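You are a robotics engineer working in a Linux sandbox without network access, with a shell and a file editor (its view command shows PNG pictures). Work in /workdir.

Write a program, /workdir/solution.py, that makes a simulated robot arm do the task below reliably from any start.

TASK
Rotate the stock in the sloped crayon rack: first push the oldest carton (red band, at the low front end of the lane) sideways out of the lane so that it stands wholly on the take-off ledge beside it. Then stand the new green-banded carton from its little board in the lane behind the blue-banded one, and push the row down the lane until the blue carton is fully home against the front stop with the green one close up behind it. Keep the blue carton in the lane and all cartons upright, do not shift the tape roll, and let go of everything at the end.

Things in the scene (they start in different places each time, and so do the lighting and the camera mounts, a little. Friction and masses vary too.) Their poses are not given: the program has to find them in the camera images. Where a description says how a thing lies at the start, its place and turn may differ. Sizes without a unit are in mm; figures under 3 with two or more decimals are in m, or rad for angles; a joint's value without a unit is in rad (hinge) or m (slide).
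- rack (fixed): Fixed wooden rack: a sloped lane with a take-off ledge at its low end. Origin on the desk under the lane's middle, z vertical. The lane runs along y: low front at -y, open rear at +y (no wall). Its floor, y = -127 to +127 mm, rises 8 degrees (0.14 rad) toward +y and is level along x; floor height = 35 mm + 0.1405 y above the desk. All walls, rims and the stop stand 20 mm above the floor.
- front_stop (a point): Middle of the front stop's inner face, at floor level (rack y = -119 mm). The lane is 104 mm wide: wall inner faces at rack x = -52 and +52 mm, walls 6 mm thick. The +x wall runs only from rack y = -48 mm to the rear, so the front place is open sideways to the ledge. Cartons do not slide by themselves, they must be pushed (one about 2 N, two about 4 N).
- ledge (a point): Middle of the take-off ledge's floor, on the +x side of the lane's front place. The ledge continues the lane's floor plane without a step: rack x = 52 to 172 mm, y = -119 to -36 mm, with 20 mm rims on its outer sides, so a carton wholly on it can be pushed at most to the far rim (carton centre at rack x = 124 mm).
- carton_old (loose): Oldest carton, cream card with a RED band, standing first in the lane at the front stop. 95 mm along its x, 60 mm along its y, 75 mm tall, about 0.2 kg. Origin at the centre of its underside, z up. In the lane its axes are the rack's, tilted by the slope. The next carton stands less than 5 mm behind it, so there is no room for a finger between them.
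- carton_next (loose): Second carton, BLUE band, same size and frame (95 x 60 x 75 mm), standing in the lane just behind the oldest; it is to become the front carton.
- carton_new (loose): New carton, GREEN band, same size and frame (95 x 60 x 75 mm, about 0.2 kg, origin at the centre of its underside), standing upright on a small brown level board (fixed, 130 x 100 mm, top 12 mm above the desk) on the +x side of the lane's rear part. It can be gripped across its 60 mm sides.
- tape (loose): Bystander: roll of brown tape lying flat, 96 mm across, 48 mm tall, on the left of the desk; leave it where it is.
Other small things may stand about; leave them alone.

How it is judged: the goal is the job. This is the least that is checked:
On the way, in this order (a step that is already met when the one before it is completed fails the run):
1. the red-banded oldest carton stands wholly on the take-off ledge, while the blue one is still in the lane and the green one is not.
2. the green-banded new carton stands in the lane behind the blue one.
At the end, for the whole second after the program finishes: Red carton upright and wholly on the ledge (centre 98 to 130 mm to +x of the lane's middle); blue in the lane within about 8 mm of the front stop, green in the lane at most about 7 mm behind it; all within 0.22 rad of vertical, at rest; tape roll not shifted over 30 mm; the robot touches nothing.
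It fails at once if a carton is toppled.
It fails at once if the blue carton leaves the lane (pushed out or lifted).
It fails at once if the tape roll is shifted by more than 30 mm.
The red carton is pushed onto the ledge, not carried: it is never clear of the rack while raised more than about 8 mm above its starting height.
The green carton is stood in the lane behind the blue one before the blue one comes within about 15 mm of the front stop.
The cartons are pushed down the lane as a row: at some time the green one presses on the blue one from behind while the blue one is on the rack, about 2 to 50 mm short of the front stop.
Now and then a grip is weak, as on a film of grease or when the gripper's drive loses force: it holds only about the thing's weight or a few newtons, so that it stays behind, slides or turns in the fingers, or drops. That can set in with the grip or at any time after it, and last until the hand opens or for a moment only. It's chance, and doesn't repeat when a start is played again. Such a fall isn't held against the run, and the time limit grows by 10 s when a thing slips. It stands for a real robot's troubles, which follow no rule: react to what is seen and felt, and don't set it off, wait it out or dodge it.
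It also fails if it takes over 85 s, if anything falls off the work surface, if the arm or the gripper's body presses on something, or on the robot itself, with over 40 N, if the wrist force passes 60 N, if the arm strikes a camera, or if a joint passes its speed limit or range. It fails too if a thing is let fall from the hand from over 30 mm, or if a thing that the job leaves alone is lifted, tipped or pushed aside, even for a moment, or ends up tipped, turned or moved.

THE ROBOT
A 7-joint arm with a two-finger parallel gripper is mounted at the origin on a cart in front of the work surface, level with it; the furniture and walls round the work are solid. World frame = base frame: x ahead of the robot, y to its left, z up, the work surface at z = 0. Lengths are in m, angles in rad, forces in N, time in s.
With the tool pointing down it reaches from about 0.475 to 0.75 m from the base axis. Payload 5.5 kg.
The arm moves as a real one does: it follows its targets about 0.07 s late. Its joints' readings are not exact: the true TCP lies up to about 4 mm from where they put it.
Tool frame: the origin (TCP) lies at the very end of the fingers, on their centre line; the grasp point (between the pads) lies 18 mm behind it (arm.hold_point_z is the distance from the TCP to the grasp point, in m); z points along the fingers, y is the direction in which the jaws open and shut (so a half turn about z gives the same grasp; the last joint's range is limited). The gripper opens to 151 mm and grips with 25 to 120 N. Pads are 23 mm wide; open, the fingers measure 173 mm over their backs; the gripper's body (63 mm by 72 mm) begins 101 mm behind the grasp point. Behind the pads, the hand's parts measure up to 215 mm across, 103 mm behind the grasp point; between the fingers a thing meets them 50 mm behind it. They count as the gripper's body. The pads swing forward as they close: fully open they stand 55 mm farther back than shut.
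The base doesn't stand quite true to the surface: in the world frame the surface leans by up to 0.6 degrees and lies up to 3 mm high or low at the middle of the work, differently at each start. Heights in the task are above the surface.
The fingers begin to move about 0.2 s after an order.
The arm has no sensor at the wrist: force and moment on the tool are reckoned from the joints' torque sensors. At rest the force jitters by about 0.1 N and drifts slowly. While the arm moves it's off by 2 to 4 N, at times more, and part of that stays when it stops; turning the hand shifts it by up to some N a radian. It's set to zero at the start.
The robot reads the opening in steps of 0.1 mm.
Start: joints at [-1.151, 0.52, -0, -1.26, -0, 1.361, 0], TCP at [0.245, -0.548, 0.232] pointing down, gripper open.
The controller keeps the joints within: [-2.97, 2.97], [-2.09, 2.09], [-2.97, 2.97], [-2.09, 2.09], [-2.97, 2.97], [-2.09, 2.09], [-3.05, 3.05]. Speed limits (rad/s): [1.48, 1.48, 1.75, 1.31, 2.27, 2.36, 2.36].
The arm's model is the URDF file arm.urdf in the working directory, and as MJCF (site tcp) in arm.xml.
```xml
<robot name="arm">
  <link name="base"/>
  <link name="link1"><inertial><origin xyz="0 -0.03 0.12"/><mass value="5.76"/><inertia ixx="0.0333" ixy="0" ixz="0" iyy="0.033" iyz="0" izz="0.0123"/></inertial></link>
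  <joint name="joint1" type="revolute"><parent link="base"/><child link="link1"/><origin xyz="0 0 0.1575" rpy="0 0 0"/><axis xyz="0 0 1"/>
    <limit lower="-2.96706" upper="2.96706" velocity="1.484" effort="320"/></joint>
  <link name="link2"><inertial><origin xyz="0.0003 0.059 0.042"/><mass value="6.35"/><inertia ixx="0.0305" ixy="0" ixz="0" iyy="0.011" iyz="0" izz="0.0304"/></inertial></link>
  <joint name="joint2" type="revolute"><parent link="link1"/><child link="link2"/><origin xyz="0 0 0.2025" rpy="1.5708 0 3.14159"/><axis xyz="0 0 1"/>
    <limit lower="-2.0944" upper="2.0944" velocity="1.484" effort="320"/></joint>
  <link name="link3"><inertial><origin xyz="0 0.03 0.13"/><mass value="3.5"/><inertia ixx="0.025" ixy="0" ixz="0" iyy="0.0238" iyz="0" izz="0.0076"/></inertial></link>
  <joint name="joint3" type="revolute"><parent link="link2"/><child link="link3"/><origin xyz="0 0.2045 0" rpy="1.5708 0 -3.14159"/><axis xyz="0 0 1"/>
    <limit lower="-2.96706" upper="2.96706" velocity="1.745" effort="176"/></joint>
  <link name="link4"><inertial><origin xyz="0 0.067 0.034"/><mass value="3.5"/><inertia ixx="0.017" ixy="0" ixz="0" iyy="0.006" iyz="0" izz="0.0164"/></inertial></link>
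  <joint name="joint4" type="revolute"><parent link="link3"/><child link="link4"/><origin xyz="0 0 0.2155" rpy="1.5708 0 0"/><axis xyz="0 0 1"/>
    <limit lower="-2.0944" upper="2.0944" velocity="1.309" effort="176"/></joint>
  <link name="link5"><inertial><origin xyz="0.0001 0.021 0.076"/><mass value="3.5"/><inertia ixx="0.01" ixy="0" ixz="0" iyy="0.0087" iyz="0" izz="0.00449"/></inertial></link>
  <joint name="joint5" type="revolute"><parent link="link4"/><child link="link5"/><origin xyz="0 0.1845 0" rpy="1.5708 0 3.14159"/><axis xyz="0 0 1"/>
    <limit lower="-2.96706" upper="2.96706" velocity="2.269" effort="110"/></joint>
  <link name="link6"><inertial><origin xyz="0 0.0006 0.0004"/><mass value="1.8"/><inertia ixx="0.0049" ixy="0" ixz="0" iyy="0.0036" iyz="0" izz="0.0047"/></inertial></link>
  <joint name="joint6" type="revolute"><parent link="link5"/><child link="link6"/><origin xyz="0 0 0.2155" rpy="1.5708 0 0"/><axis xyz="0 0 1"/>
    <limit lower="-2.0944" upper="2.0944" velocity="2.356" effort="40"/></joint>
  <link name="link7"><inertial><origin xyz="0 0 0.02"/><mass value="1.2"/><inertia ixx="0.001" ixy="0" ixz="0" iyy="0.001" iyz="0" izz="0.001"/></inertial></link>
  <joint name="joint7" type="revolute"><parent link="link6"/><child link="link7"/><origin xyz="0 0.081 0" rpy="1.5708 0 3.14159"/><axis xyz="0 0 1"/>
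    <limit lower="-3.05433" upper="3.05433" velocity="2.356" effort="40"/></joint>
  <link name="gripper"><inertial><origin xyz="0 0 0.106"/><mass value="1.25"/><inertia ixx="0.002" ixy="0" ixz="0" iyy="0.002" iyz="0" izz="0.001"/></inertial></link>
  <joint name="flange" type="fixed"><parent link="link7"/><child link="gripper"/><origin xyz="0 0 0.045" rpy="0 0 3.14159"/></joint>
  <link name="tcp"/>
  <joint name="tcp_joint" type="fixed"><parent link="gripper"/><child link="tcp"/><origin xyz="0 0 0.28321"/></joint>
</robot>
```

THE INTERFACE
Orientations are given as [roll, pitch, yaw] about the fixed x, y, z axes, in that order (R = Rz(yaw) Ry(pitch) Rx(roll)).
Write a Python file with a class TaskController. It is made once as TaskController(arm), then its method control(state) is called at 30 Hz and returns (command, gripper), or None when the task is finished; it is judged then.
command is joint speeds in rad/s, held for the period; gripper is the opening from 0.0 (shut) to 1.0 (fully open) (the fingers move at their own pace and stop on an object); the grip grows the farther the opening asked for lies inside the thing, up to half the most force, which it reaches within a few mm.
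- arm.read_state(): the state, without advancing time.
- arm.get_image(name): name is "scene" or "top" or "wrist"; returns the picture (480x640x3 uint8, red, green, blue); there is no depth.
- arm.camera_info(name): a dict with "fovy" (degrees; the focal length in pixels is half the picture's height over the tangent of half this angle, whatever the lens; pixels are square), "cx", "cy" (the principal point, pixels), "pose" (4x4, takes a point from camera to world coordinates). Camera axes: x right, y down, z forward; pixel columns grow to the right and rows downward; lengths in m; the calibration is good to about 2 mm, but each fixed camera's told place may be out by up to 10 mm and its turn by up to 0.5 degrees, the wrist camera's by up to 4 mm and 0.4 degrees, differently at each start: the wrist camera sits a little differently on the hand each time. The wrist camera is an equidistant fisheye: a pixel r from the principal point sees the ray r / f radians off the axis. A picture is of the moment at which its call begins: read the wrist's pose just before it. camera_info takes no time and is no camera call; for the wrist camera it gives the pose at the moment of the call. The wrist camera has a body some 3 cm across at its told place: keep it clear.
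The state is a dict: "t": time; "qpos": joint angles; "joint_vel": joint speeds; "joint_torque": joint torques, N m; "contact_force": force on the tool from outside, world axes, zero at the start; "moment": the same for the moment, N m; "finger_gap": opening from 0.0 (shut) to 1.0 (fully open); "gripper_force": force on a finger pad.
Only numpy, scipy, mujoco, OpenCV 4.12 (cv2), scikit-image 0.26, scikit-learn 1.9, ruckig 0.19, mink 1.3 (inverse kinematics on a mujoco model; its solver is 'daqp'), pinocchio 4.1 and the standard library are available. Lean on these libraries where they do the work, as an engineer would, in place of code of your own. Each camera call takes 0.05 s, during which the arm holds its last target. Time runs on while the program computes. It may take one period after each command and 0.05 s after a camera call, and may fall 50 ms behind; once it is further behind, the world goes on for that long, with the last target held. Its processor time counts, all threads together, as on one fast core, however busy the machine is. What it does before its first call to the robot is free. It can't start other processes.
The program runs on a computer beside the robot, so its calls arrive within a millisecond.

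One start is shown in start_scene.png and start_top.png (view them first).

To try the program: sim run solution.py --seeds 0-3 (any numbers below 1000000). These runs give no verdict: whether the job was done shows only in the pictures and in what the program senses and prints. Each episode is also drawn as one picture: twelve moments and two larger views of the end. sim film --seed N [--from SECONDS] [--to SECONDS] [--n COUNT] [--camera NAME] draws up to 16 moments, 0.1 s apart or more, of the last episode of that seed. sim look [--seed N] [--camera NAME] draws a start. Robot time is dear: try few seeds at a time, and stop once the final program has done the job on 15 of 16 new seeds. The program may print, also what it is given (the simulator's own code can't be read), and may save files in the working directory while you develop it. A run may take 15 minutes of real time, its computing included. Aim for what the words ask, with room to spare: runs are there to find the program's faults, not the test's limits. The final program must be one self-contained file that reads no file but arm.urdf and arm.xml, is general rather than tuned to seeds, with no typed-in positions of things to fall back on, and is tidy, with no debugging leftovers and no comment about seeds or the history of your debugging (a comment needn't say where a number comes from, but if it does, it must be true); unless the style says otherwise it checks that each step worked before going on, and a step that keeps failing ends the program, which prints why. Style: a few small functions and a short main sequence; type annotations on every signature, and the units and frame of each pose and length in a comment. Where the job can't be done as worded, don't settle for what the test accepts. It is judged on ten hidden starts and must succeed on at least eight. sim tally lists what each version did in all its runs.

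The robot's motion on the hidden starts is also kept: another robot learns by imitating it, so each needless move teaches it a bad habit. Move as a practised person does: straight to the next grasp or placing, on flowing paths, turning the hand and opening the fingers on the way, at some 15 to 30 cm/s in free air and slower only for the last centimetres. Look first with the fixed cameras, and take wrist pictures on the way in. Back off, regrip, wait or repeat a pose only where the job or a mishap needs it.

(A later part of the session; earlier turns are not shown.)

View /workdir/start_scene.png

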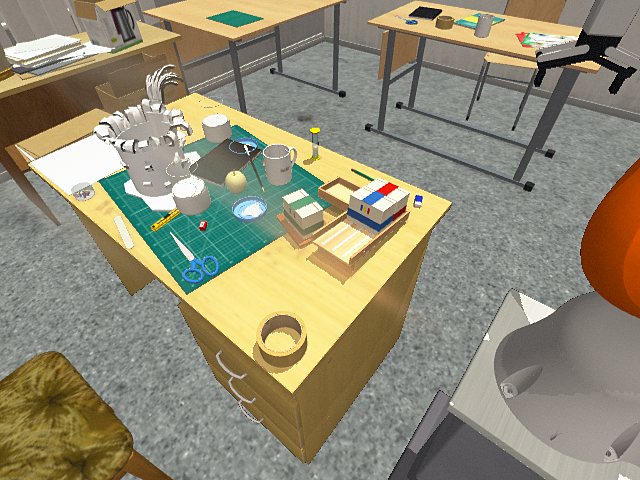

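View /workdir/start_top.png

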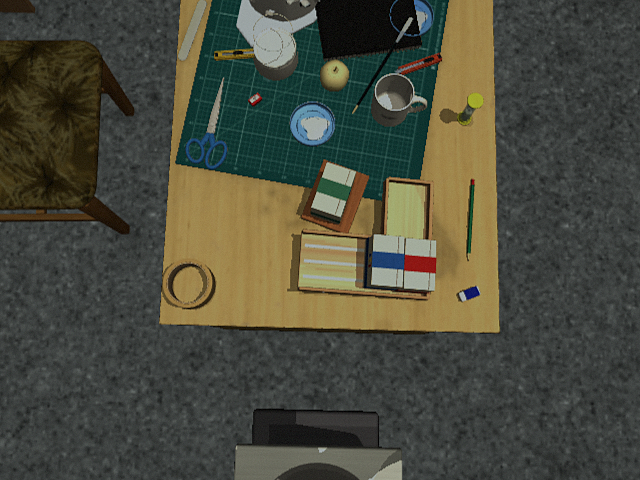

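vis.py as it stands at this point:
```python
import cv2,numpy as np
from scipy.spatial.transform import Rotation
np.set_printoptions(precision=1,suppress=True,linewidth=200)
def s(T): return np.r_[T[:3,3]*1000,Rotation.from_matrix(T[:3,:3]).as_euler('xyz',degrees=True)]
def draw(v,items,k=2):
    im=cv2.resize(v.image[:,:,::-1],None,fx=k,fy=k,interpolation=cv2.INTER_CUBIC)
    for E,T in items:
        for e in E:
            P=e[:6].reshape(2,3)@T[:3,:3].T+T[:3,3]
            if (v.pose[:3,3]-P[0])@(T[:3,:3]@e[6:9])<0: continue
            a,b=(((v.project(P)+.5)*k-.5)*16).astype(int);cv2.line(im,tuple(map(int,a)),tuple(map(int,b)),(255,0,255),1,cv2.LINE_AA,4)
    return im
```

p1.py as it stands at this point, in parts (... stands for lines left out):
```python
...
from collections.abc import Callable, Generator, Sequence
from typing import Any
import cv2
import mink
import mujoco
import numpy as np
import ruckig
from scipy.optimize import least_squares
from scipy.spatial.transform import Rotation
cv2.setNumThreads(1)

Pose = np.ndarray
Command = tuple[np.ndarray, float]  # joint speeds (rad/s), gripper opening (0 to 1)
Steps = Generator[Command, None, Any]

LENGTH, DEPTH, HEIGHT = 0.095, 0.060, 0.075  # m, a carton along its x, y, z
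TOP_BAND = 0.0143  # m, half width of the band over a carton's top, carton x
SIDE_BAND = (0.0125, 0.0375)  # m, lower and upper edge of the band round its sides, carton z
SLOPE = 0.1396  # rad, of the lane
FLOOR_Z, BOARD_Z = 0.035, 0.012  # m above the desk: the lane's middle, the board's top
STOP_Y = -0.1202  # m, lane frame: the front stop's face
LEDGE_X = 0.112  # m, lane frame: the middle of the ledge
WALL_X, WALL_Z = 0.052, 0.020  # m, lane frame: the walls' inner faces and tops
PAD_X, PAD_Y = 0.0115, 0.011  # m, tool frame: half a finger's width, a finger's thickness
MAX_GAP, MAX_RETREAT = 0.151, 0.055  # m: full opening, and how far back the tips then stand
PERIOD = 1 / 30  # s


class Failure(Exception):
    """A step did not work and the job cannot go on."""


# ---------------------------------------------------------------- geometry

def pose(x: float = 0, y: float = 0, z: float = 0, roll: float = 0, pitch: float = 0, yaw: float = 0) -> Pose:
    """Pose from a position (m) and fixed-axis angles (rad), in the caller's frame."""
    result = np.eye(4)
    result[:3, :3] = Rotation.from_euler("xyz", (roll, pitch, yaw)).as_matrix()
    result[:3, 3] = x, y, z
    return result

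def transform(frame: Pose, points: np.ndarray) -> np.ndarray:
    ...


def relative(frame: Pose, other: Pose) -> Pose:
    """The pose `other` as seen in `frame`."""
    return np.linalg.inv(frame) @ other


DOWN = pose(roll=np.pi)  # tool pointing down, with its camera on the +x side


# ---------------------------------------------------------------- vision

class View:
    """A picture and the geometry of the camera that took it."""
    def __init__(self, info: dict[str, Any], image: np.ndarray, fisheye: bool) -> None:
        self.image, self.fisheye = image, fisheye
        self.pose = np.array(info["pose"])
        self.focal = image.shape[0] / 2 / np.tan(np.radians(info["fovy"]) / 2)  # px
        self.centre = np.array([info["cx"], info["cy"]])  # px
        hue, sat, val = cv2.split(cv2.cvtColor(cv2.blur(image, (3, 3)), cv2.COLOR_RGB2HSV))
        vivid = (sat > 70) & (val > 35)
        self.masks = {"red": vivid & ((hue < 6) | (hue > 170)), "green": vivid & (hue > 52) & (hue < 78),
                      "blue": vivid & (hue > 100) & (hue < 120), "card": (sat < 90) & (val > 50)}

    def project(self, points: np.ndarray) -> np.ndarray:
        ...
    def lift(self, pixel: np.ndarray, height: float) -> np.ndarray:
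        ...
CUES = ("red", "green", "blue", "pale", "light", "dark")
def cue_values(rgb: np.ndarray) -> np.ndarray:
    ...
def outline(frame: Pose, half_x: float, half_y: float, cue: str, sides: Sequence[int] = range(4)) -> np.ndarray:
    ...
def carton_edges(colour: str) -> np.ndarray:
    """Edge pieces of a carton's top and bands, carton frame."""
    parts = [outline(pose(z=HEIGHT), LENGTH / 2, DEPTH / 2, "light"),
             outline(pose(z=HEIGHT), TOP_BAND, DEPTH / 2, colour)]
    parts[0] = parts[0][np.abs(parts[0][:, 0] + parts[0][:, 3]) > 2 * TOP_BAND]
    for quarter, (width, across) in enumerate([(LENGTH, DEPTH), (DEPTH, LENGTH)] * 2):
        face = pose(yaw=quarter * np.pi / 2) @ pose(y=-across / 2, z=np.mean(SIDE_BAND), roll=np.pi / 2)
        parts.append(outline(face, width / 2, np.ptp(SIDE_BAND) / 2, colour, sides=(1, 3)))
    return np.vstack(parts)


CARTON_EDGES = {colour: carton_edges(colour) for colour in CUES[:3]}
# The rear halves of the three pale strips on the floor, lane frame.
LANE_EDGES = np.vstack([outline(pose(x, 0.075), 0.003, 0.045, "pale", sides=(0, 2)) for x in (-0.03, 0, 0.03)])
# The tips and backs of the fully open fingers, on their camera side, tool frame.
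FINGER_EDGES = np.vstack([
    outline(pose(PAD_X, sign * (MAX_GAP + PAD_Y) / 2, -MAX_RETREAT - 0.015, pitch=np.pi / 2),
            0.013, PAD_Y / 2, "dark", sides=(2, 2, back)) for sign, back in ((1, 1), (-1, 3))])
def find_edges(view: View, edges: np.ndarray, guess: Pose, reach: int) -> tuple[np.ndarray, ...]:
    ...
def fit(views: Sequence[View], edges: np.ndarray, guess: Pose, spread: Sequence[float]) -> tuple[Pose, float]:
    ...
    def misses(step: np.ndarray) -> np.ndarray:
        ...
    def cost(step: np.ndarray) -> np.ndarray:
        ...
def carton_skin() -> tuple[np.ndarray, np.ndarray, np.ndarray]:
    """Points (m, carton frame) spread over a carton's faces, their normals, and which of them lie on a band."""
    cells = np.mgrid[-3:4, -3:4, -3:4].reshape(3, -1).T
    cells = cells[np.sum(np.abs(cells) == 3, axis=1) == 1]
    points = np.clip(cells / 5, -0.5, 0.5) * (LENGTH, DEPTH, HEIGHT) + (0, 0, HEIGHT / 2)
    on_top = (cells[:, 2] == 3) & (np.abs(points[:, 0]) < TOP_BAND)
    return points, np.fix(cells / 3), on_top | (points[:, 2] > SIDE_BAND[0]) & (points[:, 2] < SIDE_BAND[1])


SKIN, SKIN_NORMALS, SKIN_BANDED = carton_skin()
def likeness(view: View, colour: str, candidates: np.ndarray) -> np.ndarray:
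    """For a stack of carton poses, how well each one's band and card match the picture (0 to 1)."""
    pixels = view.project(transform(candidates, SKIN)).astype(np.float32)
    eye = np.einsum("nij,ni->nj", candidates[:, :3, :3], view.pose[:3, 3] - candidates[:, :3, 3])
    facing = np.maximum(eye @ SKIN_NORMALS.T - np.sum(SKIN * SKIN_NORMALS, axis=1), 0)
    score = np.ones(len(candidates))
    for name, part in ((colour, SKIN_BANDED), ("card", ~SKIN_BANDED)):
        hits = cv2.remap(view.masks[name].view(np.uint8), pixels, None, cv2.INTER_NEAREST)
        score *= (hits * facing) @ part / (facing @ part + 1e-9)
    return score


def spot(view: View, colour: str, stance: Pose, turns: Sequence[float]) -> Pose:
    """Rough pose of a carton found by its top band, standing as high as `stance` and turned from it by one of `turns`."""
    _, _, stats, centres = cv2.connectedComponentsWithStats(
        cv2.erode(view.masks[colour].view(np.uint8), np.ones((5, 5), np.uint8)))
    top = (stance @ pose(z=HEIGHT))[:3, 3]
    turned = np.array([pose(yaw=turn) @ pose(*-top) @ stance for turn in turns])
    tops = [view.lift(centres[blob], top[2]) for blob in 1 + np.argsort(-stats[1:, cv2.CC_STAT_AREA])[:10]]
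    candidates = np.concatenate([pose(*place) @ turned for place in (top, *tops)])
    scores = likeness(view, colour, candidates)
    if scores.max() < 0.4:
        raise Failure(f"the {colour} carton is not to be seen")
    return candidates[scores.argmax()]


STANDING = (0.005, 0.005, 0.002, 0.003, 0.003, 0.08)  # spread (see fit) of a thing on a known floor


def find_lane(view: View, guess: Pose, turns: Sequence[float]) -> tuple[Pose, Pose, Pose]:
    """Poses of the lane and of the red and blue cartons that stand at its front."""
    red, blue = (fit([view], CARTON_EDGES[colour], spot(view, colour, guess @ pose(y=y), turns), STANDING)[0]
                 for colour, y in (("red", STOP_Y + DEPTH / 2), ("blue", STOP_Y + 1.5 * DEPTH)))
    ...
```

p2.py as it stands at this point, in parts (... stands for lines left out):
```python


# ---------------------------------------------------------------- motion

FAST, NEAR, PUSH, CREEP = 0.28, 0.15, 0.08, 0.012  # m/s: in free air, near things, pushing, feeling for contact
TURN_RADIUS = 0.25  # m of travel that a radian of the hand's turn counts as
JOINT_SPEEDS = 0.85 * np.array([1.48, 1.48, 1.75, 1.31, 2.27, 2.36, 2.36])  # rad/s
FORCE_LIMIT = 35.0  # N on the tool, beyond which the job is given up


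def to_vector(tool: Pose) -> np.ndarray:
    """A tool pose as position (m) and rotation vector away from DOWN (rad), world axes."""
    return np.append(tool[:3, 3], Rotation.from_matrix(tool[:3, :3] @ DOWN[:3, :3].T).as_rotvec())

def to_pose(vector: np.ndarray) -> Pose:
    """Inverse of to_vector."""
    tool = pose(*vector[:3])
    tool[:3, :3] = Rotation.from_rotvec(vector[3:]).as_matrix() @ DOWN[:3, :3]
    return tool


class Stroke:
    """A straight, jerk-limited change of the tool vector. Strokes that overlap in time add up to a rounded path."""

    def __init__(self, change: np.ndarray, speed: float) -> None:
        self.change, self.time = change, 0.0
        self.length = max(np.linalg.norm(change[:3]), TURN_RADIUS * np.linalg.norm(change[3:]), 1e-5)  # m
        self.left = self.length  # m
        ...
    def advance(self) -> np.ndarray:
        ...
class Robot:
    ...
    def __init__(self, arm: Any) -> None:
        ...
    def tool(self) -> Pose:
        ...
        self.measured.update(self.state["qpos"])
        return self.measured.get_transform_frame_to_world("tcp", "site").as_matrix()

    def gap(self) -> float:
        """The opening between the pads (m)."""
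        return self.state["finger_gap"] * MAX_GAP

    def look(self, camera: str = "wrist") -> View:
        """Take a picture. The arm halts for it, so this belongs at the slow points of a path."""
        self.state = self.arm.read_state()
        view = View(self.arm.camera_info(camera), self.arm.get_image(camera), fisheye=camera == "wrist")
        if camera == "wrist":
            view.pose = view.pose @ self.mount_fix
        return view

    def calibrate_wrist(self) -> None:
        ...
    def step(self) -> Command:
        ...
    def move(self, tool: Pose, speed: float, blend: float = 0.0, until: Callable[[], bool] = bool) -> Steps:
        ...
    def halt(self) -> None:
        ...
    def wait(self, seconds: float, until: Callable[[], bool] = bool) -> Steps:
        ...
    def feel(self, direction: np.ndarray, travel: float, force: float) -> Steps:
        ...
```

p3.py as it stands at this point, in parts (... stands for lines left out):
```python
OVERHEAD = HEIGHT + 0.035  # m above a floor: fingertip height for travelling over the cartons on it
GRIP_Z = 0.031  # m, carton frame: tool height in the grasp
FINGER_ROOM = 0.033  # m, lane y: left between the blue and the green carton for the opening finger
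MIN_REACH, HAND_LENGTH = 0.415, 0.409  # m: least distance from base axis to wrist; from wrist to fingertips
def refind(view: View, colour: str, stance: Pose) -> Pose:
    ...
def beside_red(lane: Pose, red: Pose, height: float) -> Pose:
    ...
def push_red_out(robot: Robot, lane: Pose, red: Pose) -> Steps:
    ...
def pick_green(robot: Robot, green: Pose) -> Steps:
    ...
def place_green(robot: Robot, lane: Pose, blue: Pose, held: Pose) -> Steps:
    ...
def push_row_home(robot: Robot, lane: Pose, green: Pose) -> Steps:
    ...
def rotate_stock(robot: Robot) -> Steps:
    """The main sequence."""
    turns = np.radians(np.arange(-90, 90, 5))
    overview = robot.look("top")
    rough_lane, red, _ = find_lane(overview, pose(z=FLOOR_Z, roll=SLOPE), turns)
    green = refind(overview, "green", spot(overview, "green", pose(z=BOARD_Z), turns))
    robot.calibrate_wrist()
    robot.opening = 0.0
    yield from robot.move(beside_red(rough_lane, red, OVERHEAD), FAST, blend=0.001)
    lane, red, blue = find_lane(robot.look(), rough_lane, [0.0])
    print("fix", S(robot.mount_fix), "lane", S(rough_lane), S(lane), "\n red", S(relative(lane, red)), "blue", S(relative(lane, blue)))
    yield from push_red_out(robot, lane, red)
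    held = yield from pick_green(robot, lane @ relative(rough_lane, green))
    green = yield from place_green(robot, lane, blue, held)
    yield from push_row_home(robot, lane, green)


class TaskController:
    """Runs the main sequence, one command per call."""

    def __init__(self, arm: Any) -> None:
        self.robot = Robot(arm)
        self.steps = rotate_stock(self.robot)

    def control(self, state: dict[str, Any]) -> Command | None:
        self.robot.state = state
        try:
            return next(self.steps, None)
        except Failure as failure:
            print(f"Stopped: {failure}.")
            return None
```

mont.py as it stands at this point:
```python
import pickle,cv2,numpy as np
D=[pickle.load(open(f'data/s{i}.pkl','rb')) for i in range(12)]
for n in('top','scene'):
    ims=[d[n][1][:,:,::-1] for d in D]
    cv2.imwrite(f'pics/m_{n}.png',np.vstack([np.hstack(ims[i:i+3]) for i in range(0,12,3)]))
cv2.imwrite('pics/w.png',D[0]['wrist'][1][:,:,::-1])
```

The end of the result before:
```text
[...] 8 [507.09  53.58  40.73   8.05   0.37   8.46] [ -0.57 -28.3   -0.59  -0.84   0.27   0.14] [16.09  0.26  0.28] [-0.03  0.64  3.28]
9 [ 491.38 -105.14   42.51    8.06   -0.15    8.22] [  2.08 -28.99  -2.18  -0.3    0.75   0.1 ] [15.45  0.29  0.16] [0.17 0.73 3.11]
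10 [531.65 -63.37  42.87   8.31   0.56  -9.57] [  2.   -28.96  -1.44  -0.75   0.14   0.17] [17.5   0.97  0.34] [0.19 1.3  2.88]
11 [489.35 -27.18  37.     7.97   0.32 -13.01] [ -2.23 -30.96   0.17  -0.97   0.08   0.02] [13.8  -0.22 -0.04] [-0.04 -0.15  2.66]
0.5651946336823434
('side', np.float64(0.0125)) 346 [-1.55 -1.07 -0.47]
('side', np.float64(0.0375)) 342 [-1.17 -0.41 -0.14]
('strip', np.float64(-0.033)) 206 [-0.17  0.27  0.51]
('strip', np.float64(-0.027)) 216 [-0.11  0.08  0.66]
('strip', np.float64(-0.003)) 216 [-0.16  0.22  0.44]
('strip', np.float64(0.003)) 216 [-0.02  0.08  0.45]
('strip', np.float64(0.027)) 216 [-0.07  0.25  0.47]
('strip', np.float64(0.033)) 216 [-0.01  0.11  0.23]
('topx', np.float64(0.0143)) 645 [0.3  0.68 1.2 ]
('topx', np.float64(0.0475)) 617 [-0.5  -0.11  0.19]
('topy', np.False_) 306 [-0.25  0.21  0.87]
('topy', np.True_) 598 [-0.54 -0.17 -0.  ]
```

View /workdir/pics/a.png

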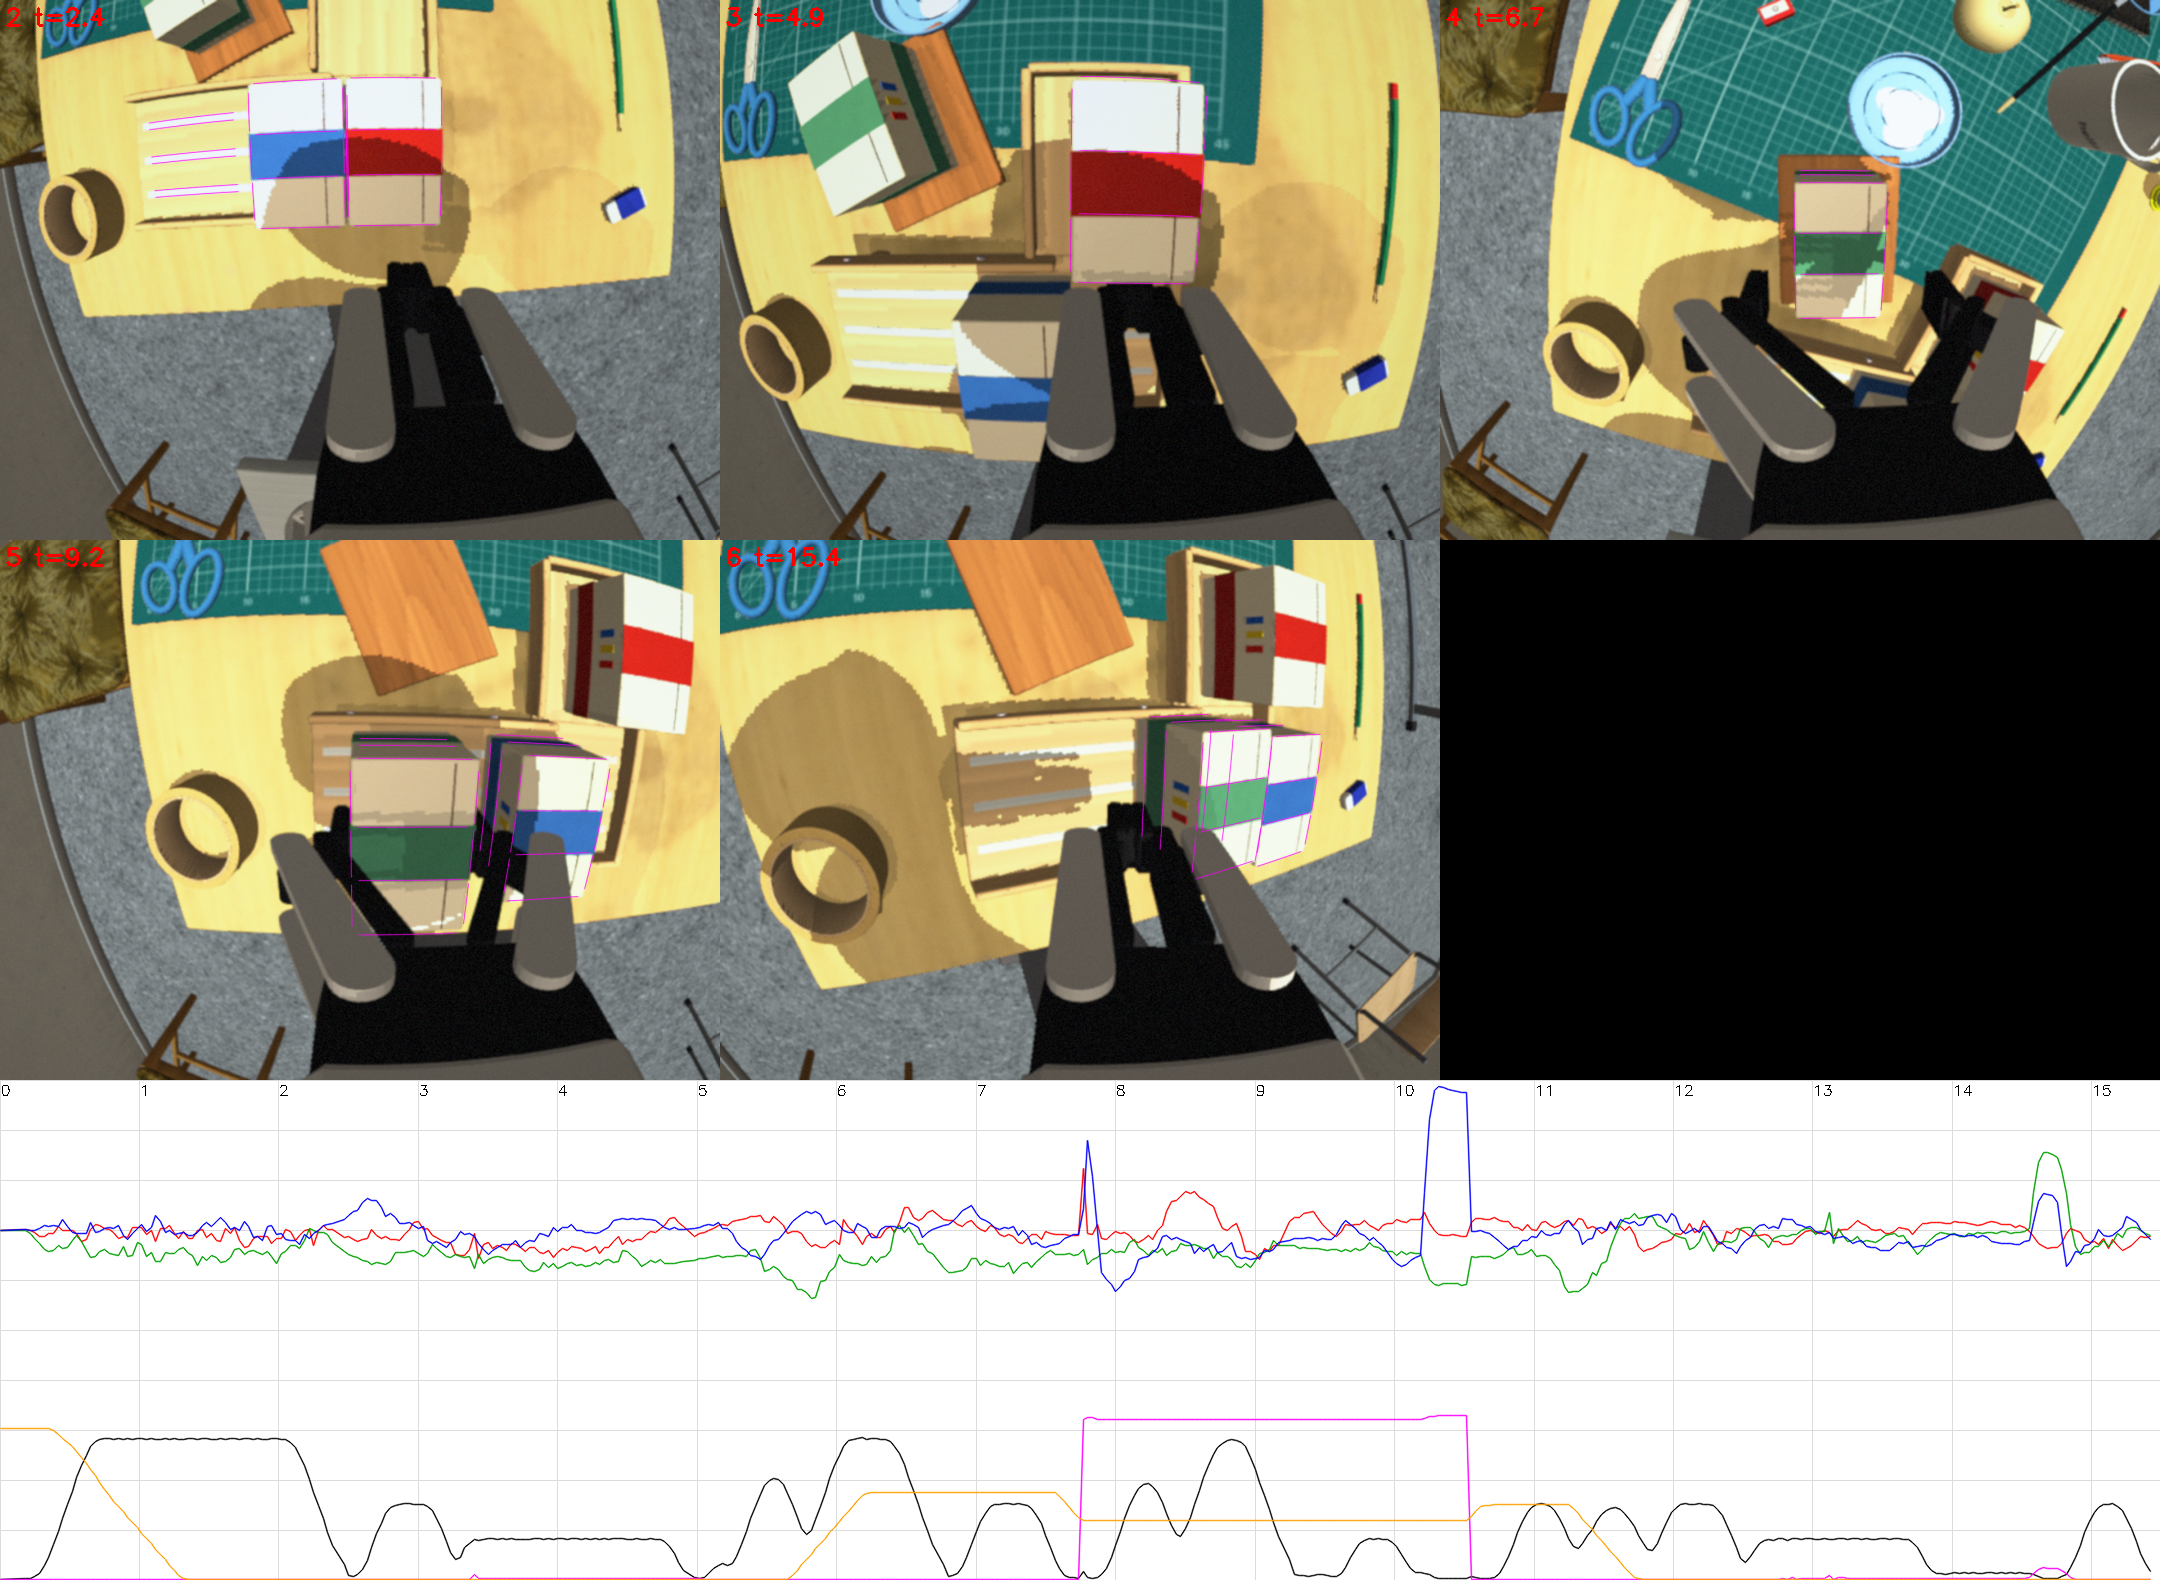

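```bash
cd /workdir; cat > t3.py <<'E'
from p1 import *
from vis import *
import pickle
np.set_printoptions(precision=2)
W=np.array((.005,.005,.005,.005,.005,.05))
def level(T,roll): return pose(*T[:3,3],roll=roll,yaw=np.arctan2(T[1,0],T[0,0]))
def warp(m,ref,band,p):
    p=p/1000;m=m.copy();side=ref[:,2]<.07
    m[side&(ref[:,2]<.02),2]+=p[0];m[side&(ref[:,2]>.02),2]+=p[1]
    for ax,h in((0,.0474),(1,.0299)):
        k=side&(abs(ref[:,ax])>h);m[k,ax]+=np.sign(ref[k,ax])*p[2]
    k=~side&band;m[k,2]+=p[3]
    k1=k&(abs(ref[:,1])<.0299);m[k1,0]+=np.sign(ref[k1,0])*p[4]
    k1=k&(abs(ref[:,1])>.0299);m[k1,1]+=np.sign(ref[k1,1])*p[5]
    return m
P=[]
for sd in (3,5,6,7,8,9,10,11):
    L=pickle.load(open(f'data/r{sd}.pkl','rb'));V=[View(*x[:3]) for x in L['views']];F=L['fits']
    for c,g,vs in (('blue',level(F[11][3],SLOPE),[3,5]),('red',level(F[8][3],SLOPE),[5,6]),('green',F[9][3],[3,4])): P.append([CARTON_EDGES[c],g,[V[i] for i in vs]])
p=np.zeros(6)
for it in range(4):
    M=[]
    for x in P:
        E=x[0].copy();b=E[:,9]<3;mid=(E[:,:3]+E[:,3:6])/2;E[:,:3]=warp(E[:,:3],mid,b,p);E[:,3:6]=warp(E[:,3:6],mid,b,p)
        x[1],q=fit(x[2],E,x[1],W);mm=(E[:,:3]+E[:,3:6])/2;o=[]
        for v in x[2]:
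            m,n,pl,f=find_edges(v,E,x[1],4);idx=np.argmin(np.linalg.norm(m[f][:,None]-mm,axis=2),1);o.append((v,mid[idx],b[idx],n[f],pl[f]))
        M.append(o)
    def r(z):
        return np.concatenate([np.sum((v.project(transform(x[1]@pose(*z[6+6*i:12+6*i]*W),warp(m,m,b,z[:6])))-pl)*n,1) for i,(x,o) in enumerate(zip(P,M)) for v,m,b,n,pl in o]+[z[6:]*.3])
    z=least_squares(r,np.r_[p,np.zeros(6*len(P))],loss='cauchy',f_scale=.6,max_nfev=15).x;p=z[:6];print(p,np.median(abs(r(z))))
E
python3 t3.py
```

```text
[3.74 0.16 0.1  0.76 0.5  0.3 ] 0.20828985111280163
[3.78 0.16 0.1  0.76 0.51 0.3 ] 0.20564789727580104
[3.78 0.15 0.09 0.76 0.51 0.31] 0.19994834826307897
[3.78 0.15 0.09 0.76 0.51 0.31] 0.19720667724552904
```

```bash
cd /workdir; python3 - <<'E'
s=open('p1.py').read()
def rep(a,b):
    global s
    assert a in s,a
    s=s.replace(a,b)
rep('TOP_BAND = 0.0143','TOP_BAND = 0.0148');rep('(0.0125, 0.0375)','(0.0163, 0.0376)')
rep('outline(pose(z=HEIGHT), TOP_BAND, DEPTH / 2, colour)]','outline(pose(z=HEIGHT + 0.0008), TOP_BAND, DEPTH / 2 + 0.0003, colour)]  # the band stands proud')
rep("WALL_X, WALL_Z = 0.052, 0.020  # m, lane frame: the walls' inner faces and tops","WALL_Z = 0.020  # m, lane frame: the walls' tops")
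rep('0.013, PAD_Y / 2, "dark"','0.013, 0.0045, "dark"')
rep('''        self.masks = {"red": vivid & ((hue < 6) | (hue > 170)), "green": vivid & (hue > 52) & (hue < 78),
                      "blue": vivid & (hue > 100) & (hue < 120), "card": (sat < 90) & (val > 50)}
''','''        masks = {"red": vivid & ((hue < 6) | (hue > 170)), "green": vivid & (hue > 50) & (hue < 78),
                 "blue": vivid & (hue > 100) & (hue < 120), "card": (sat < 95) & (val > 50)}
        self.masks = {name: cv2.blur(mask.astype(np.float32), (5, 5)) for name, mask in masks.items()}
''')
rep('''    """A step did not work and the job cannot go on."""
''','''    """A step did not work and the job cannot go on."""


class Dropped(Exception):
    """The green carton is not where the hand should have it."""
''')
rep('''DOWN = pose(''','''def heading(frame: Pose) -> float:
    """The turn (rad) of a pose's x axis about its parent's z axis."""
    return np.arctan2(frame[1, 0], frame[0, 0])


def tilt(frame: Pose) -> float:
    """The angle (rad) between a pose's z axis and its parent's."""
    return np.arccos(np.clip(frame[2, 2], -1, 1))


DOWN = pose(''')
rep('''    cells = np.mgrid[-3:4, -3:4, -3:4].reshape(3, -1).T
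    cells = cells[np.sum(np.abs(cells) == 3, axis=1) == 1]
    points = np.clip(cells / 5, -0.5, 0.5) * (LENGTH, DEPTH, HEIGHT) + (0, 0, HEIGHT / 2)
    on_top = (cells[:, 2] == 3) & (np.abs(points[:, 0]) < TOP_BAND)
    return points, np.fix(cells / 3), on_top''','''    cells = np.mgrid[-5:6, -3:4, -4.5:5].reshape(3, -1).T / (9, 5, 8)
    normals = np.fix(2 * cells)
    on_face = np.abs(normals).sum(axis=1) == 1
    points = np.clip(cells[on_face], -0.5, 0.5) * (LENGTH, DEPTH, HEIGHT) + (0, 0, HEIGHT / 2)
    on_top = (normals[on_face, 2] > 0) & (np.abs(points[:, 0]) < TOP_BAND)
    return points, normals[on_face], on_top''')
rep('cv2.remap(view.masks[name].view(np.uint8), pixels','cv2.remap(view.masks[name], pixels')
rep('''cv2.connectedComponentsWithStats(
        cv2.erode(view.masks[colour].view(np.uint8), np.ones((5, 5), np.uint8)))''','cv2.connectedComponentsWithStats(np.uint8(view.masks[colour] > 0.9))')
rep('"""Rough pose of a carton found by its top band, standing as high as `stance` and turned from it by one of `turns`."""','"""Rough pose of a carton, found by its top band; it stands as `stance` does, turned by one of `turns` (rad)."""')
s=s[:s.index('STANDING = ')]+'''STANDING = (0.005, 0.005, 0.003, 0.004, 0.004, 0.08)  # spread (see fit) of a thing on a known floor
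IN_HAND = (0.004, 0.001, 0.010, 0.005, 0.05, 0.005)  # of a carton between the pads
ANYHOW = (0.015, 0.015, 0.015, 0.2, 0.2, 0.2)  # of a carton that fell


def find_carton(view: View, colour: str, guess: Pose, spread: Sequence[float] = STANDING) -> Pose:
    """Exact pose of a carton that is within about a centimetre of `guess`."""
    carton, support = fit([view], CARTON_EDGES[colour], guess, spread)
    if support < 0.3:
        raise Failure(f"the {colour} carton does not stand where it should")
    return carton


def find_lane(view: View, guess: Pose, turns: Sequence[float]) -> tuple[Pose, Pose, Pose]:
    """Poses of the lane and of the red and blue cartons that stand at its front."""
    front = STOP_Y + DEPTH / 2 + 0.001  # m, lane y of the red carton
    red, blue = (find_carton(view, colour, spot(view, colour, guess @ pose(y=y), turns))
                 for colour, y in (("red", front), ("blue", front + DEPTH)))
    slope = pose(roll=SLOPE, yaw=(heading(red) + heading(blue)) / 2)
    guess = pose(*(red @ pose(z=HEIGHT))[:3, 3]) @ slope @ pose(y=-front, z=-HEIGHT)
    lane, support = fit([view], LANE_EDGES, guess, STANDING)
    if support < 0.5:
        raise Failure("the lane is not to be seen behind the blue carton")
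    return lane, red, blue


def best_fit(view: View, guesses: Sequence[Pose], spread: Sequence[float]) -> tuple[Pose, float]:
    """The green carton's best supported pose from several guesses, and that support."""
    return max((fit([view], CARTON_EDGES["green"], guess, spread) for guess in guesses), key=lambda found: found[1])


def find_in_hand(view: View, expected: Pose) -> Pose:
    """Pose of the green carton between the fingers, where it may have slid or swung from the expected pose."""
    green, support = best_fit(view, [expected], IN_HAND)
    if support < 0.65:
        slips = np.array([expected @ pose(x, 0, HEIGHT + z, pitch=swing) @ pose(z=-HEIGHT) for x in (-0.008, 0, 0.008)
                          for z in np.arange(-0.036, 0.02, 0.006) for swing in np.linspace(-0.45, 0.45, 7)])
        green, support = best_fit(view, [green, *slips[np.argsort(-likeness(view, "green", slips))[:6]]], IN_HAND)
    if support < 0.45:
        raise Dropped
    return green


def find_fallen(view: View, near: Pose) -> Pose:
    """Pose of the green carton lying anyhow, with its middle within about 0.1 m of the pose `near`."""
    def poses(states: np.ndarray) -> np.ndarray:
        stack = np.tile(np.eye(4), (len(states), 1, 1))
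        stack[:, :3, 3], stack[:, :3, :3] = states[:, :3], Rotation.from_euler("xyz", states[:, 3:]).as_matrix()
        return near @ stack @ pose(z=-HEIGHT / 2)

    random, guesses = np.random.default_rng(0), []
    for pitch in (0.0, 0.6, -0.6, 1.4):  # rad
        elite = np.array([[0, 0, 0, 0, pitch, 0]])
        for scatter in 0.65 ** np.arange(7):
            states = random.normal(random.choice(elite, 700), scatter * np.array([0.04, 0.025, 0.015, 0.12, 0.25, 0.3]))
            elite = states[np.argsort(-likeness(view, "green", poses(states)))[:15]]
        guesses += list(poses(elite[:4]))
    green, support = best_fit(view, [best_fit(view, guesses, ANYHOW)[0]], ANYHOW)
    if support < 0.45 or tilt(green) > 1.0:
        raise Failure("the green carton fell, and lies toppled or out of sight")
    return green
'''
open('p1.py','w').write(s)
s=open('p2.py').read()
rep('0.28, 0.15, 0.08, 0.012','0.25, 0.16, 0.09, 0.012')
rep('''FORCE_LIMIT =''','''SHOULDER = np.array([0, 0, 0.36])  # m, world frame
WRIST_RANGE, HAND_LENGTH = (0.428, 0.79), 0.409  # m: usable shoulder-to-wrist distances; wrist to fingertips
FORCE_LIMIT =''')
rep('''class Stroke:''','''def within_reach(tool: Pose) -> Pose:
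    """The tool pose, leant about the jaws' axis no more than it takes to bring the wrist into its range."""
    for lean in sorted(np.linspace(-0.6, 0.6, 121), key=abs):
        leant = tool @ pose(pitch=lean)
        if WRIST_RANGE[0] < np.linalg.norm(leant[:3, 3] - HAND_LENGTH * leant[:3, 2] - SHOULDER) < WRIST_RANGE[1]:
            return leant
    raise Failure("a carton is out of reach")


class Stroke:''')
rep('''    def look(self''','''    def is_empty(self) -> bool:
        """Whether the fingers have closed farther than a carton would let them."""
        return self.gap() < DEPTH - 0.004

    def grips_weakly(self) -> bool:
        """Whether the pads press far more lightly than ordered."""
        return self.state["gripper_force"] < 15.0

    def resistance(self, direction: np.ndarray, force: float) -> Callable[[], bool]:
        """A test of whether the force against a world direction has grown by `force` N from now."""
        before = self.state["contact_force"]
        return lambda: (before - self.state["contact_force"]) @ direction > force

    def look(self''')
s=s[:s.index('    def move(')]+'''    def move(self, tool: Pose, speed: float, blend: float = 0.0, stops: Sequence[Callable[[], bool]] = ()) -> Steps:
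        """Head for a tool pose and hand over `blend` m short of it; halt and return True if one of `stops` holds."""
        stroke = Stroke(to_vector(tool) - self.goal, speed)
        self.goal = to_vector(tool)
        self.strokes.append(stroke)
        while stroke.left > blend:
            if any(stop() for stop in stops):
                self.strokes = []
                self.goal = to_vector(self.ordered.get_transform_frame_to_world("tcp", "site").as_matrix())
                return True
            yield self.step()
        return False

    def wait(self, seconds: float, until: Callable[[], bool] = lambda: False) -> Steps:
        """Let the strokes under way run on for a time, or until `until()` holds."""
        for _ in range(round(seconds / PERIOD)):
            if until():
                return
            yield self.step()
'''
open('p2.py','w').write(s)
E
cat > p3.py <<'E'


# ---------------------------------------------------------------- the job

OVERHEAD = HEIGHT + 0.035  # m over a floor: tool height for looking at the cartons on it
SIDE_PUSH_Z, ROW_PUSH_Z = WALL_Z + 0.011, 0.014  # m, lane frame: tool heights, low so that nothing tips
ROW_PUSH_LEAN = 0.42  # rad, back from the floor's normal, so that only the fingertips touch
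GRIP_Z = 0.031  # m, carton frame: tool height in the grasp
FINGER_ROOM = 0.033  # m, lane y: left between the blue and the green carton for the opening finger
WIDE, LOOSE, TIGHT = DEPTH + 0.026, DEPTH + 0.014, DEPTH - 0.012  # m: openings to approach, let go and grip
LOOK_BLEND = 0.001  # m before the end of a stroke, where the arm is slow enough for a picture
ATTEMPTS = 4


def survey(robot: Robot) -> tuple[Pose, Pose, Pose]:
    """From the top camera: the lane's pose, then the red and the green carton's in the lane frame."""
    view, turns = robot.look("top"), np.radians(np.arange(-90, 90, 5))
    lane, red, _ = find_lane(view, pose(z=FLOOR_Z, roll=SLOPE), turns)
    green = find_carton(view, "green", spot(view, "green", pose(z=BOARD_Z), turns))
    return lane, relative(lane, red), relative(lane, green)


def beside_red(lane: Pose, red: Pose, height: float) -> Pose:
    """Tool pose just short of the red carton's near end, `height` m over the lane's floor."""
    x, y, _ = relative(lane, red)[:3, 3]
    tool = within_reach(lane @ pose(x - LENGTH / 2 - PAD_X - 0.012, y - 0.001, SIDE_PUSH_Z, pitch=-0.02) @ DOWN)
    return pose(*lane[:3, 2] * (height - SIDE_PUSH_Z)) @ tool


def push_red_out(robot: Robot, lane: Pose, red: Pose) -> Steps:
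    """Push the red carton onto the ledge with the shut fingers and rise; returns the picture that confirms it."""
    yield from robot.move(beside_red(lane, red, OVERHEAD), NEAR, blend=0.008)
    yield from robot.move(beside_red(lane, red, SIDE_PUSH_Z), NEAR, blend=0.010)
    ledge = lane @ pose(LEDGE_X, relative(lane, red)[1, 3] - 0.001)
    tip = ledge @ pose(-LENGTH / 2 - PAD_X, 0, SIDE_PUSH_Z, pitch=-0.02)
    for _ in range(ATTEMPTS):
        if (yield from robot.move(tip @ DOWN, PUSH, stops=[robot.resistance(lane[:3, 0], 16.0)])):
            raise Failure("the red carton jams on its way to the ledge")
        view = robot.look()
        short = -relative(ledge, find_carton(view, "red", spot(view, "red", ledge, (-0.1, 0, 0.1))))[0, 3]  # m
        if short < 0.007:
            yield from robot.move(tip @ pose(x=-0.005) @ DOWN, NEAR, blend=0.0045)
            yield from robot.move(tip @ pose(x=-0.008, z=OVERHEAD - SIDE_PUSH_Z) @ DOWN, FAST, blend=0.032)
            return view
        tip = tip @ pose(x=short)
    raise Failure("the red carton does not get wholly onto the ledge")


def grasp_of(green: Pose) -> Pose:
    """Tool pose for gripping the green carton across its short side."""
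    return within_reach(green @ pose(z=GRIP_Z) @ DOWN)


def approach(robot: Robot, green: Pose, spread: Sequence[float]) -> Steps:
    """Bring the opening hand over the green carton; returns its pose as seen from there."""
    robot.opening = WIDE
    yield from robot.move(grasp_of(green) @ pose(z=GRIP_Z - OVERHEAD), FAST, LOOK_BLEND)
    return find_carton(robot.look(), "green", green, spread)


def see_hold(robot: Robot, held: Pose) -> Pose:
    """The green carton's pose in the tool frame: `held`, unless a picture shows that it has shifted."""
    if robot.is_empty():
        raise Dropped
    view, tool = robot.look(), robot.tool()
    shift = relative(tool @ held, find_in_hand(view, tool @ held))
    unmoved = np.linalg.norm((shift @ pose(z=HEIGHT))[:3, 3] - (0, 0, HEIGHT)) < 0.002 and tilt(shift) < 0.04
    return held if unmoved else held @ shift


def pick_up(robot: Robot, green: Pose, height: float) -> Steps:
    """Lift the green carton's underside to a world height (m); returns its tool-frame pose and if the grip is sound."""
    grasp = grasp_of(green)
    if (yield from robot.move(grasp, NEAR, blend=0.010, stops=[robot.resistance(grasp[:3, 2], 14.0)])):
        raise Failure("there is no room for the fingers beside the green carton")
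    robot.opening = TIGHT
    yield from robot.wait(0.7, until=lambda: not robot.grips_weakly())
    held = relative(grasp, green)
    rise = max(height - green[2, 3] + LENGTH / 2 * np.sin(tilt(green)), 0.015)
    yield from robot.move(pose(z=rise) @ grasp, FAST, blend=0.003, stops=[robot.grips_weakly])
    seen = see_hold(robot, held)
    return seen, np.linalg.norm(relative(held, seen)[:3, 3]) < 0.007 and not robot.grips_weakly()


def set_down(robot: Robot, held: Pose, place: Pose) -> Steps:
    """Carry the green carton (`held`, tool frame) level to a place, stand it there and let go; returns its pose."""
    def tool(clearance: float) -> Pose:
        return place @ pose(z=clearance) @ np.linalg.inv(held)

    down, height = -place[:3, 2], max((to_pose(robot.goal) @ held)[2, 3] - place[2, 3], 0.004)
    yield from robot.move(tool(height), FAST, LOOK_BLEND, stops=[robot.is_empty])
    held = see_hold(robot, held)
    yield from robot.move(tool(height), NEAR, blend=0.002)
    if not (yield from robot.move(tool(0.004), PUSH, 0.001, stops=[robot.is_empty, robot.resistance(down, 10.0)])):
        yield from robot.move(tool(-0.007), CREEP, stops=[robot.is_empty, robot.resistance(down, 4.0)])
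    if robot.is_empty():
        raise Dropped
    robot.opening = LOOSE
    yield from robot.wait(1.5, until=lambda: robot.gap() > LOOSE - 0.006)
    return find_in_hand(robot.look(), robot.tool() @ held)


def look_for_dropped(robot: Robot) -> Steps:
    """Rise from where the green carton was lost and return the pose in which it came to rest."""
    tool = robot.tool()
    below = pose(*tool[:2, 3], yaw=heading(tool))  # on the desk
    robot.opening = WIDE
    yield from robot.move(below @ pose(z=0.18) @ DOWN, FAST)
    return find_fallen(robot.look(), below @ pose(z=0.07))


def stands_in_lane(lane: Pose, carton: Pose) -> bool:
    """Whether a carton stands flat on the lane's floor, between its walls."""
    local = relative(lane, carton)
    return bool(np.all(np.abs(local[:3, 3]) < (0.009, 0.1, 0.007)) and tilt(local) < 0.1 and abs(heading(local)) < 0.2)


def stock_green(robot: Robot, lane: Pose, blue: Pose, green: Pose) -> Steps:
    """Stand the green carton behind the blue one, gripping it anew after a slip; returns its pose."""
    place = lane @ pose(y=relative(lane, blue)[1, 3] + DEPTH + FINGER_ROOM)
    board = green = yield from approach(robot, green, STANDING)
    for _ in range(ATTEMPTS):
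        try:
            held, sound = yield from pick_up(robot, green, place[2, 3] + WALL_Z + 0.018)
            if not sound:
                print("The grip is weak: setting the green carton down to grip it anew.")
            square = tilt(DOWN @ held) < 0.15  # held askew, it is first stood up on its board
            green = yield from set_down(robot, held, green if not sound else place if square else board)
        except Dropped:
            print("The green carton left the fingers: looking for it.")
            green = yield from look_for_dropped(robot)
            if not stands_in_lane(lane, green):
                green = yield from approach(robot, green, ANYHOW)
        if stands_in_lane(lane, green):
            return green
    raise Failure("the green carton could not be stood in the lane")


def row_is_home(view: View, lane: Pose) -> bool:
    """Whether the blue carton stands at the front stop with the green one close behind it."""
    blue, green = (find_carton(view, colour, spot(view, colour, lane @ pose(y=STOP_Y + rank * DEPTH), [0.0]))
                   for colour, rank in (("blue", 0.5), ("green", 1.5)))
    gaps = relative(lane, blue)[1, 3] - STOP_Y - DEPTH / 2, relative(blue, green)[1, 3] - DEPTH  # m
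    return max(gaps) < 0.004 and stands_in_lane(lane, blue) and stands_in_lane(lane, green)


def push_row_home(robot: Robot, lane: Pose, green: Pose) -> Steps:
    """Hop behind the green carton, shutting the fingers, and push until the front stop is felt; then draw back."""
    def tool(y: float, z: float) -> Pose:
        """Tool pose with the leading finger at lane y, z (m)."""
        return lane @ pose(0, y + PAD_Y, z, roll=-ROW_PUSH_LEAN) @ DOWN

    rear, home = relative(lane, green)[1, 3] + DEPTH / 2, STOP_Y + 2 * DEPTH  # m, lane y of its back: now, at home
    ahead, hop = -lane[:3, 1], HEIGHT + 0.018  # the push's world direction; m, lane z
    rise = max(hop - relative(lane, to_pose(robot.goal))[2, 3], 0)
    yield from robot.move(pose(*lane[:3, 2] * rise) @ to_pose(robot.goal), NEAR, blend=0.026)
    robot.opening = 0.0
    yield from robot.move(tool(rear + 0.018, hop), FAST, blend=0.045)
    yield from robot.wait(1.5, until=lambda: robot.gap() < 0.03)
    yield from robot.move(tool(rear + 0.006, ROW_PUSH_Z), NEAR, blend=0.008)
    for _ in range(ATTEMPTS):
        if not (yield from robot.move(tool(home, ROW_PUSH_Z), PUSH, 0.001, stops=[robot.resistance(ahead, 16.0)])):
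            yield from robot.move(tool(home - 0.012, ROW_PUSH_Z), CREEP, stops=[robot.resistance(ahead, 5.0)])
        yield from robot.move(pose(*lane[:3, :3] @ (0, 0.03, 0.03)) @ to_pose(robot.goal), NEAR)
        if row_is_home(robot.look(), lane):
            return
    raise Failure("the row does not go home against the front stop")


def rotate_stock(robot: Robot) -> Steps:
    """The main sequence."""
    lane, red_in_lane, green_in_lane = survey(robot)
    robot.calibrate_wrist()
    robot.opening = 0.0
    yield from robot.move(beside_red(lane, lane @ red_in_lane, OVERHEAD), FAST, LOOK_BLEND)
    before = robot.look()
    lane, red, blue = find_lane(before, lane, [0.0])
    after = yield from push_red_out(robot, lane, red)
    lane, _ = fit([before, after], LANE_EDGES, lane, STANDING)
    blue = find_carton(after, "blue", blue)
    green = yield from stock_green(robot, lane, blue, lane @ green_in_lane)
    yield from push_row_home(robot, lane, green)
    print("Done: red on the ledge, blue at the front stop, green behind it.")


class TaskController:
    """Runs the main sequence, one command per call."""

    def __init__(self, arm: Any) -> None:
        self.robot = Robot(arm)
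        self.steps = rotate_stock(self.robot)

    def control(self, state: dict[str, Any]) -> Command | None:
        self.robot.state = state
        try:
            return next(self.steps, None)
        except Failure as failure:
            print(f"Stopped: {failure}.")
            return None
E
cat >> hook.py <<'E'
_sil=stands_in_lane
def stands_in_lane(l,c):
    r=_sil(l,c);print('  inlane',r,S(relative(l,c)));return r
_fih=find_in_hand
def find_in_hand(v,e):
    r=_fih(v,e);print('  inhand',S(relative(e,r)));return r
E
cat > t4.py <<'E'
from p1 import *
from vis import *
import pickle,time
tr=np.radians(np.arange(-90,90,5));M=[]
for i in range(12):
    d=pickle.load(open(f'data/s{i}.pkl','rb'));t=time.time();v=View(*d['top'],False)
    L,r,b=find_lane(v,pose(z=FLOOR_Z,roll=SLOPE),tr);g0=spot(v,'green',pose(z=BOARD_Z),tr);g=find_carton(v,'green',g0)
    m=mujoco.MjModel.from_xml_path('arm.xml');c=mink.Configuration(m,d['st']['qpos']);T=c.get_transform_frame_to_world('tcp','site').as_matrix()
    F,qf=fit([View(*d['wrist'],True)],FINGER_EDGES,T,[.003]*6);M.append(s(relative(T,F)))
    print(i,s(L),s(relative(L,r)),s(relative(g0,g)),[round(float(likeness(v,c,x[None])[0]),2) for c,x in(('red',r),('blue',b),('green',g))],qf,round(time.time()-t,2))
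print(np.mean(M,0))
for sd in (3,5,6,7,8,9,10,11):
    L=pickle.load(open(f'data/r{sd}.pkl','rb'));V=[View(*x[:3]) for x in L['views']];F=L['fits']
    l0=find_lane(V[0],pose(z=FLOOR_Z,roll=SLOPE),tr)[0];l1,r,b=find_lane(V[2],l0,[0]);l2,q=fit(V[2:4],LANE_EDGES,l1,STANDING)
    g=find_carton(V[4],'green',F[9][3]);e=F[10][2]@relative(F[9][3],g);h,qh=best_fit(V[5],[e],IN_HAND);t=time.time()
    f=find_fallen(V[4],pose(g[0,3]-.04,g[1,3]+.02,.07))
    print(sd,s(relative(l1,l2)),s(relative(l2,b))[:3],s(relative(l2,find_carton(V[3],'blue',b)))[:3],s(relative(e,h)),round(qh,2),s(relative(g,f)),round(time.time()-t,2))
E
python3 t4.py
```

```text
0 [ 548.6 -116.3   35.1    8.    -0.   -14.4] [  2.  -89.2  -0.2  -0.   -0.1   0.1] [-1.1  1.   1.5  0.   0.1 -0.2] [0.57, 0.7, 0.68] 1.0 0.06
1 [494.5  47.8  33.4   8.    0.   12.7] [ -0.3 -89.2   0.3  -0.   -0.4   0.1] [ 0.  -0.6 -1.4  0.   0.  -0.2] [0.6, 0.64, 0.73] 1.0 0.06
2 [506.1 -29.2  35.5   8.   -0.  -11.8] [  0.7 -89.2  -0.6  -0.   -0.4   0. ] [-0.9  0.6  1.6 -0.   0.1 -2.2] [0.63, 0.67, 0.67] 1.0 0.05
3 [504.9 -92.7  35.9   8.   -0.    2.5] [ -3.5 -89.2  -0.5  -0.    0.4  -0.3] [-0.9  0.1  1.4 -0.   0.1  3. ] [0.56, 0.66, 0.69] 1.0 0.05
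4 [480.1  28.   33.4   8.    0.    1.8] [ -0.6 -89.2   0.4   0.   -0.3   0.1] [ 0.1  0.7 -1.5 -0.   0.   0.5] [0.68, 0.75, 0.71] 1.0 0.05
5 [523.7   7.   33.    8.    0.   -6.7] [ -1.9 -89.2   0.3  -0.   -0.5   0.3] [-0.6 -0.7 -0.2  0.   0.1  0.1] [0.66, 0.66, 0.66] 1.0 0.05
6 [491.5 -61.5  35.6   8.   -0.   -3.3] [  3.3 -89.2  -0.1  -0.   -0.2  -0.1] [-0.8 -0.3  1.2  0.   0.1  0.2] [0.65, 0.66, 0.69] 1.0 0.05
7 [488.7 -40.9  35.6   8.   -0.   -7.6] [ -1.9 -89.2  -0.8   0.   -0.3  -0.1] [-1.1 -0.1  1.9  0.   0.1 -1.9] [0.62, 0.63, 0.68] 1.0 0.05
8 [509.4  49.1  35.1   8.   -0.    8. ] [  3.  -89.2  -0.3  -0.   -0.4   0.1] [-0.9  1.3  1.3 -0.   0.1 -4.9] [0.63, 0.64, 0.6] 1.0 0.05
9 [ 502.5 -103.3   34.8    8.     0.     7.7] [  1.1 -89.3  -0.1  -0.    0.3   0.1] [-0.1 -0.7 -0.6  0.   0.   0.2] [0.55, 0.63, 0.58] 0.9 0.05
10 [532.7 -61.   33.5   8.    0.  -10.3] [  0.3 -89.2   0.5   0.    0.    0.1] [-0.6 -0.4  0.2  0.   0.1  4.1] [0.59, 0.65, 0.66] 1.0 0.05
11 [479.5 -29.   33.8   8.   -0.  -13.4] [ -2.1 -89.2   0.3  -0.   -0.2  -0.1] [-0.1  0.6 -0.4 -0.   0.  -3.5] [0.63, 0.68, 0.58] 1.0 0.05
[-0.9  1.2  2.   0.   0.  -0. ]
Traceback (most recent call last):
  File "/workdir/t4.py", line 16, in <module>
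    f=find_fallen(V[4],pose(g[0,3]-.04,g[1,3]+.02,.07))
  File "/workdir/p1.py", line 302, in find_fallen
    raise Failure("the green carton fell, and lies toppled or out of sight")
p1.Failure: the green carton fell, and lies toppled or out of sight
```

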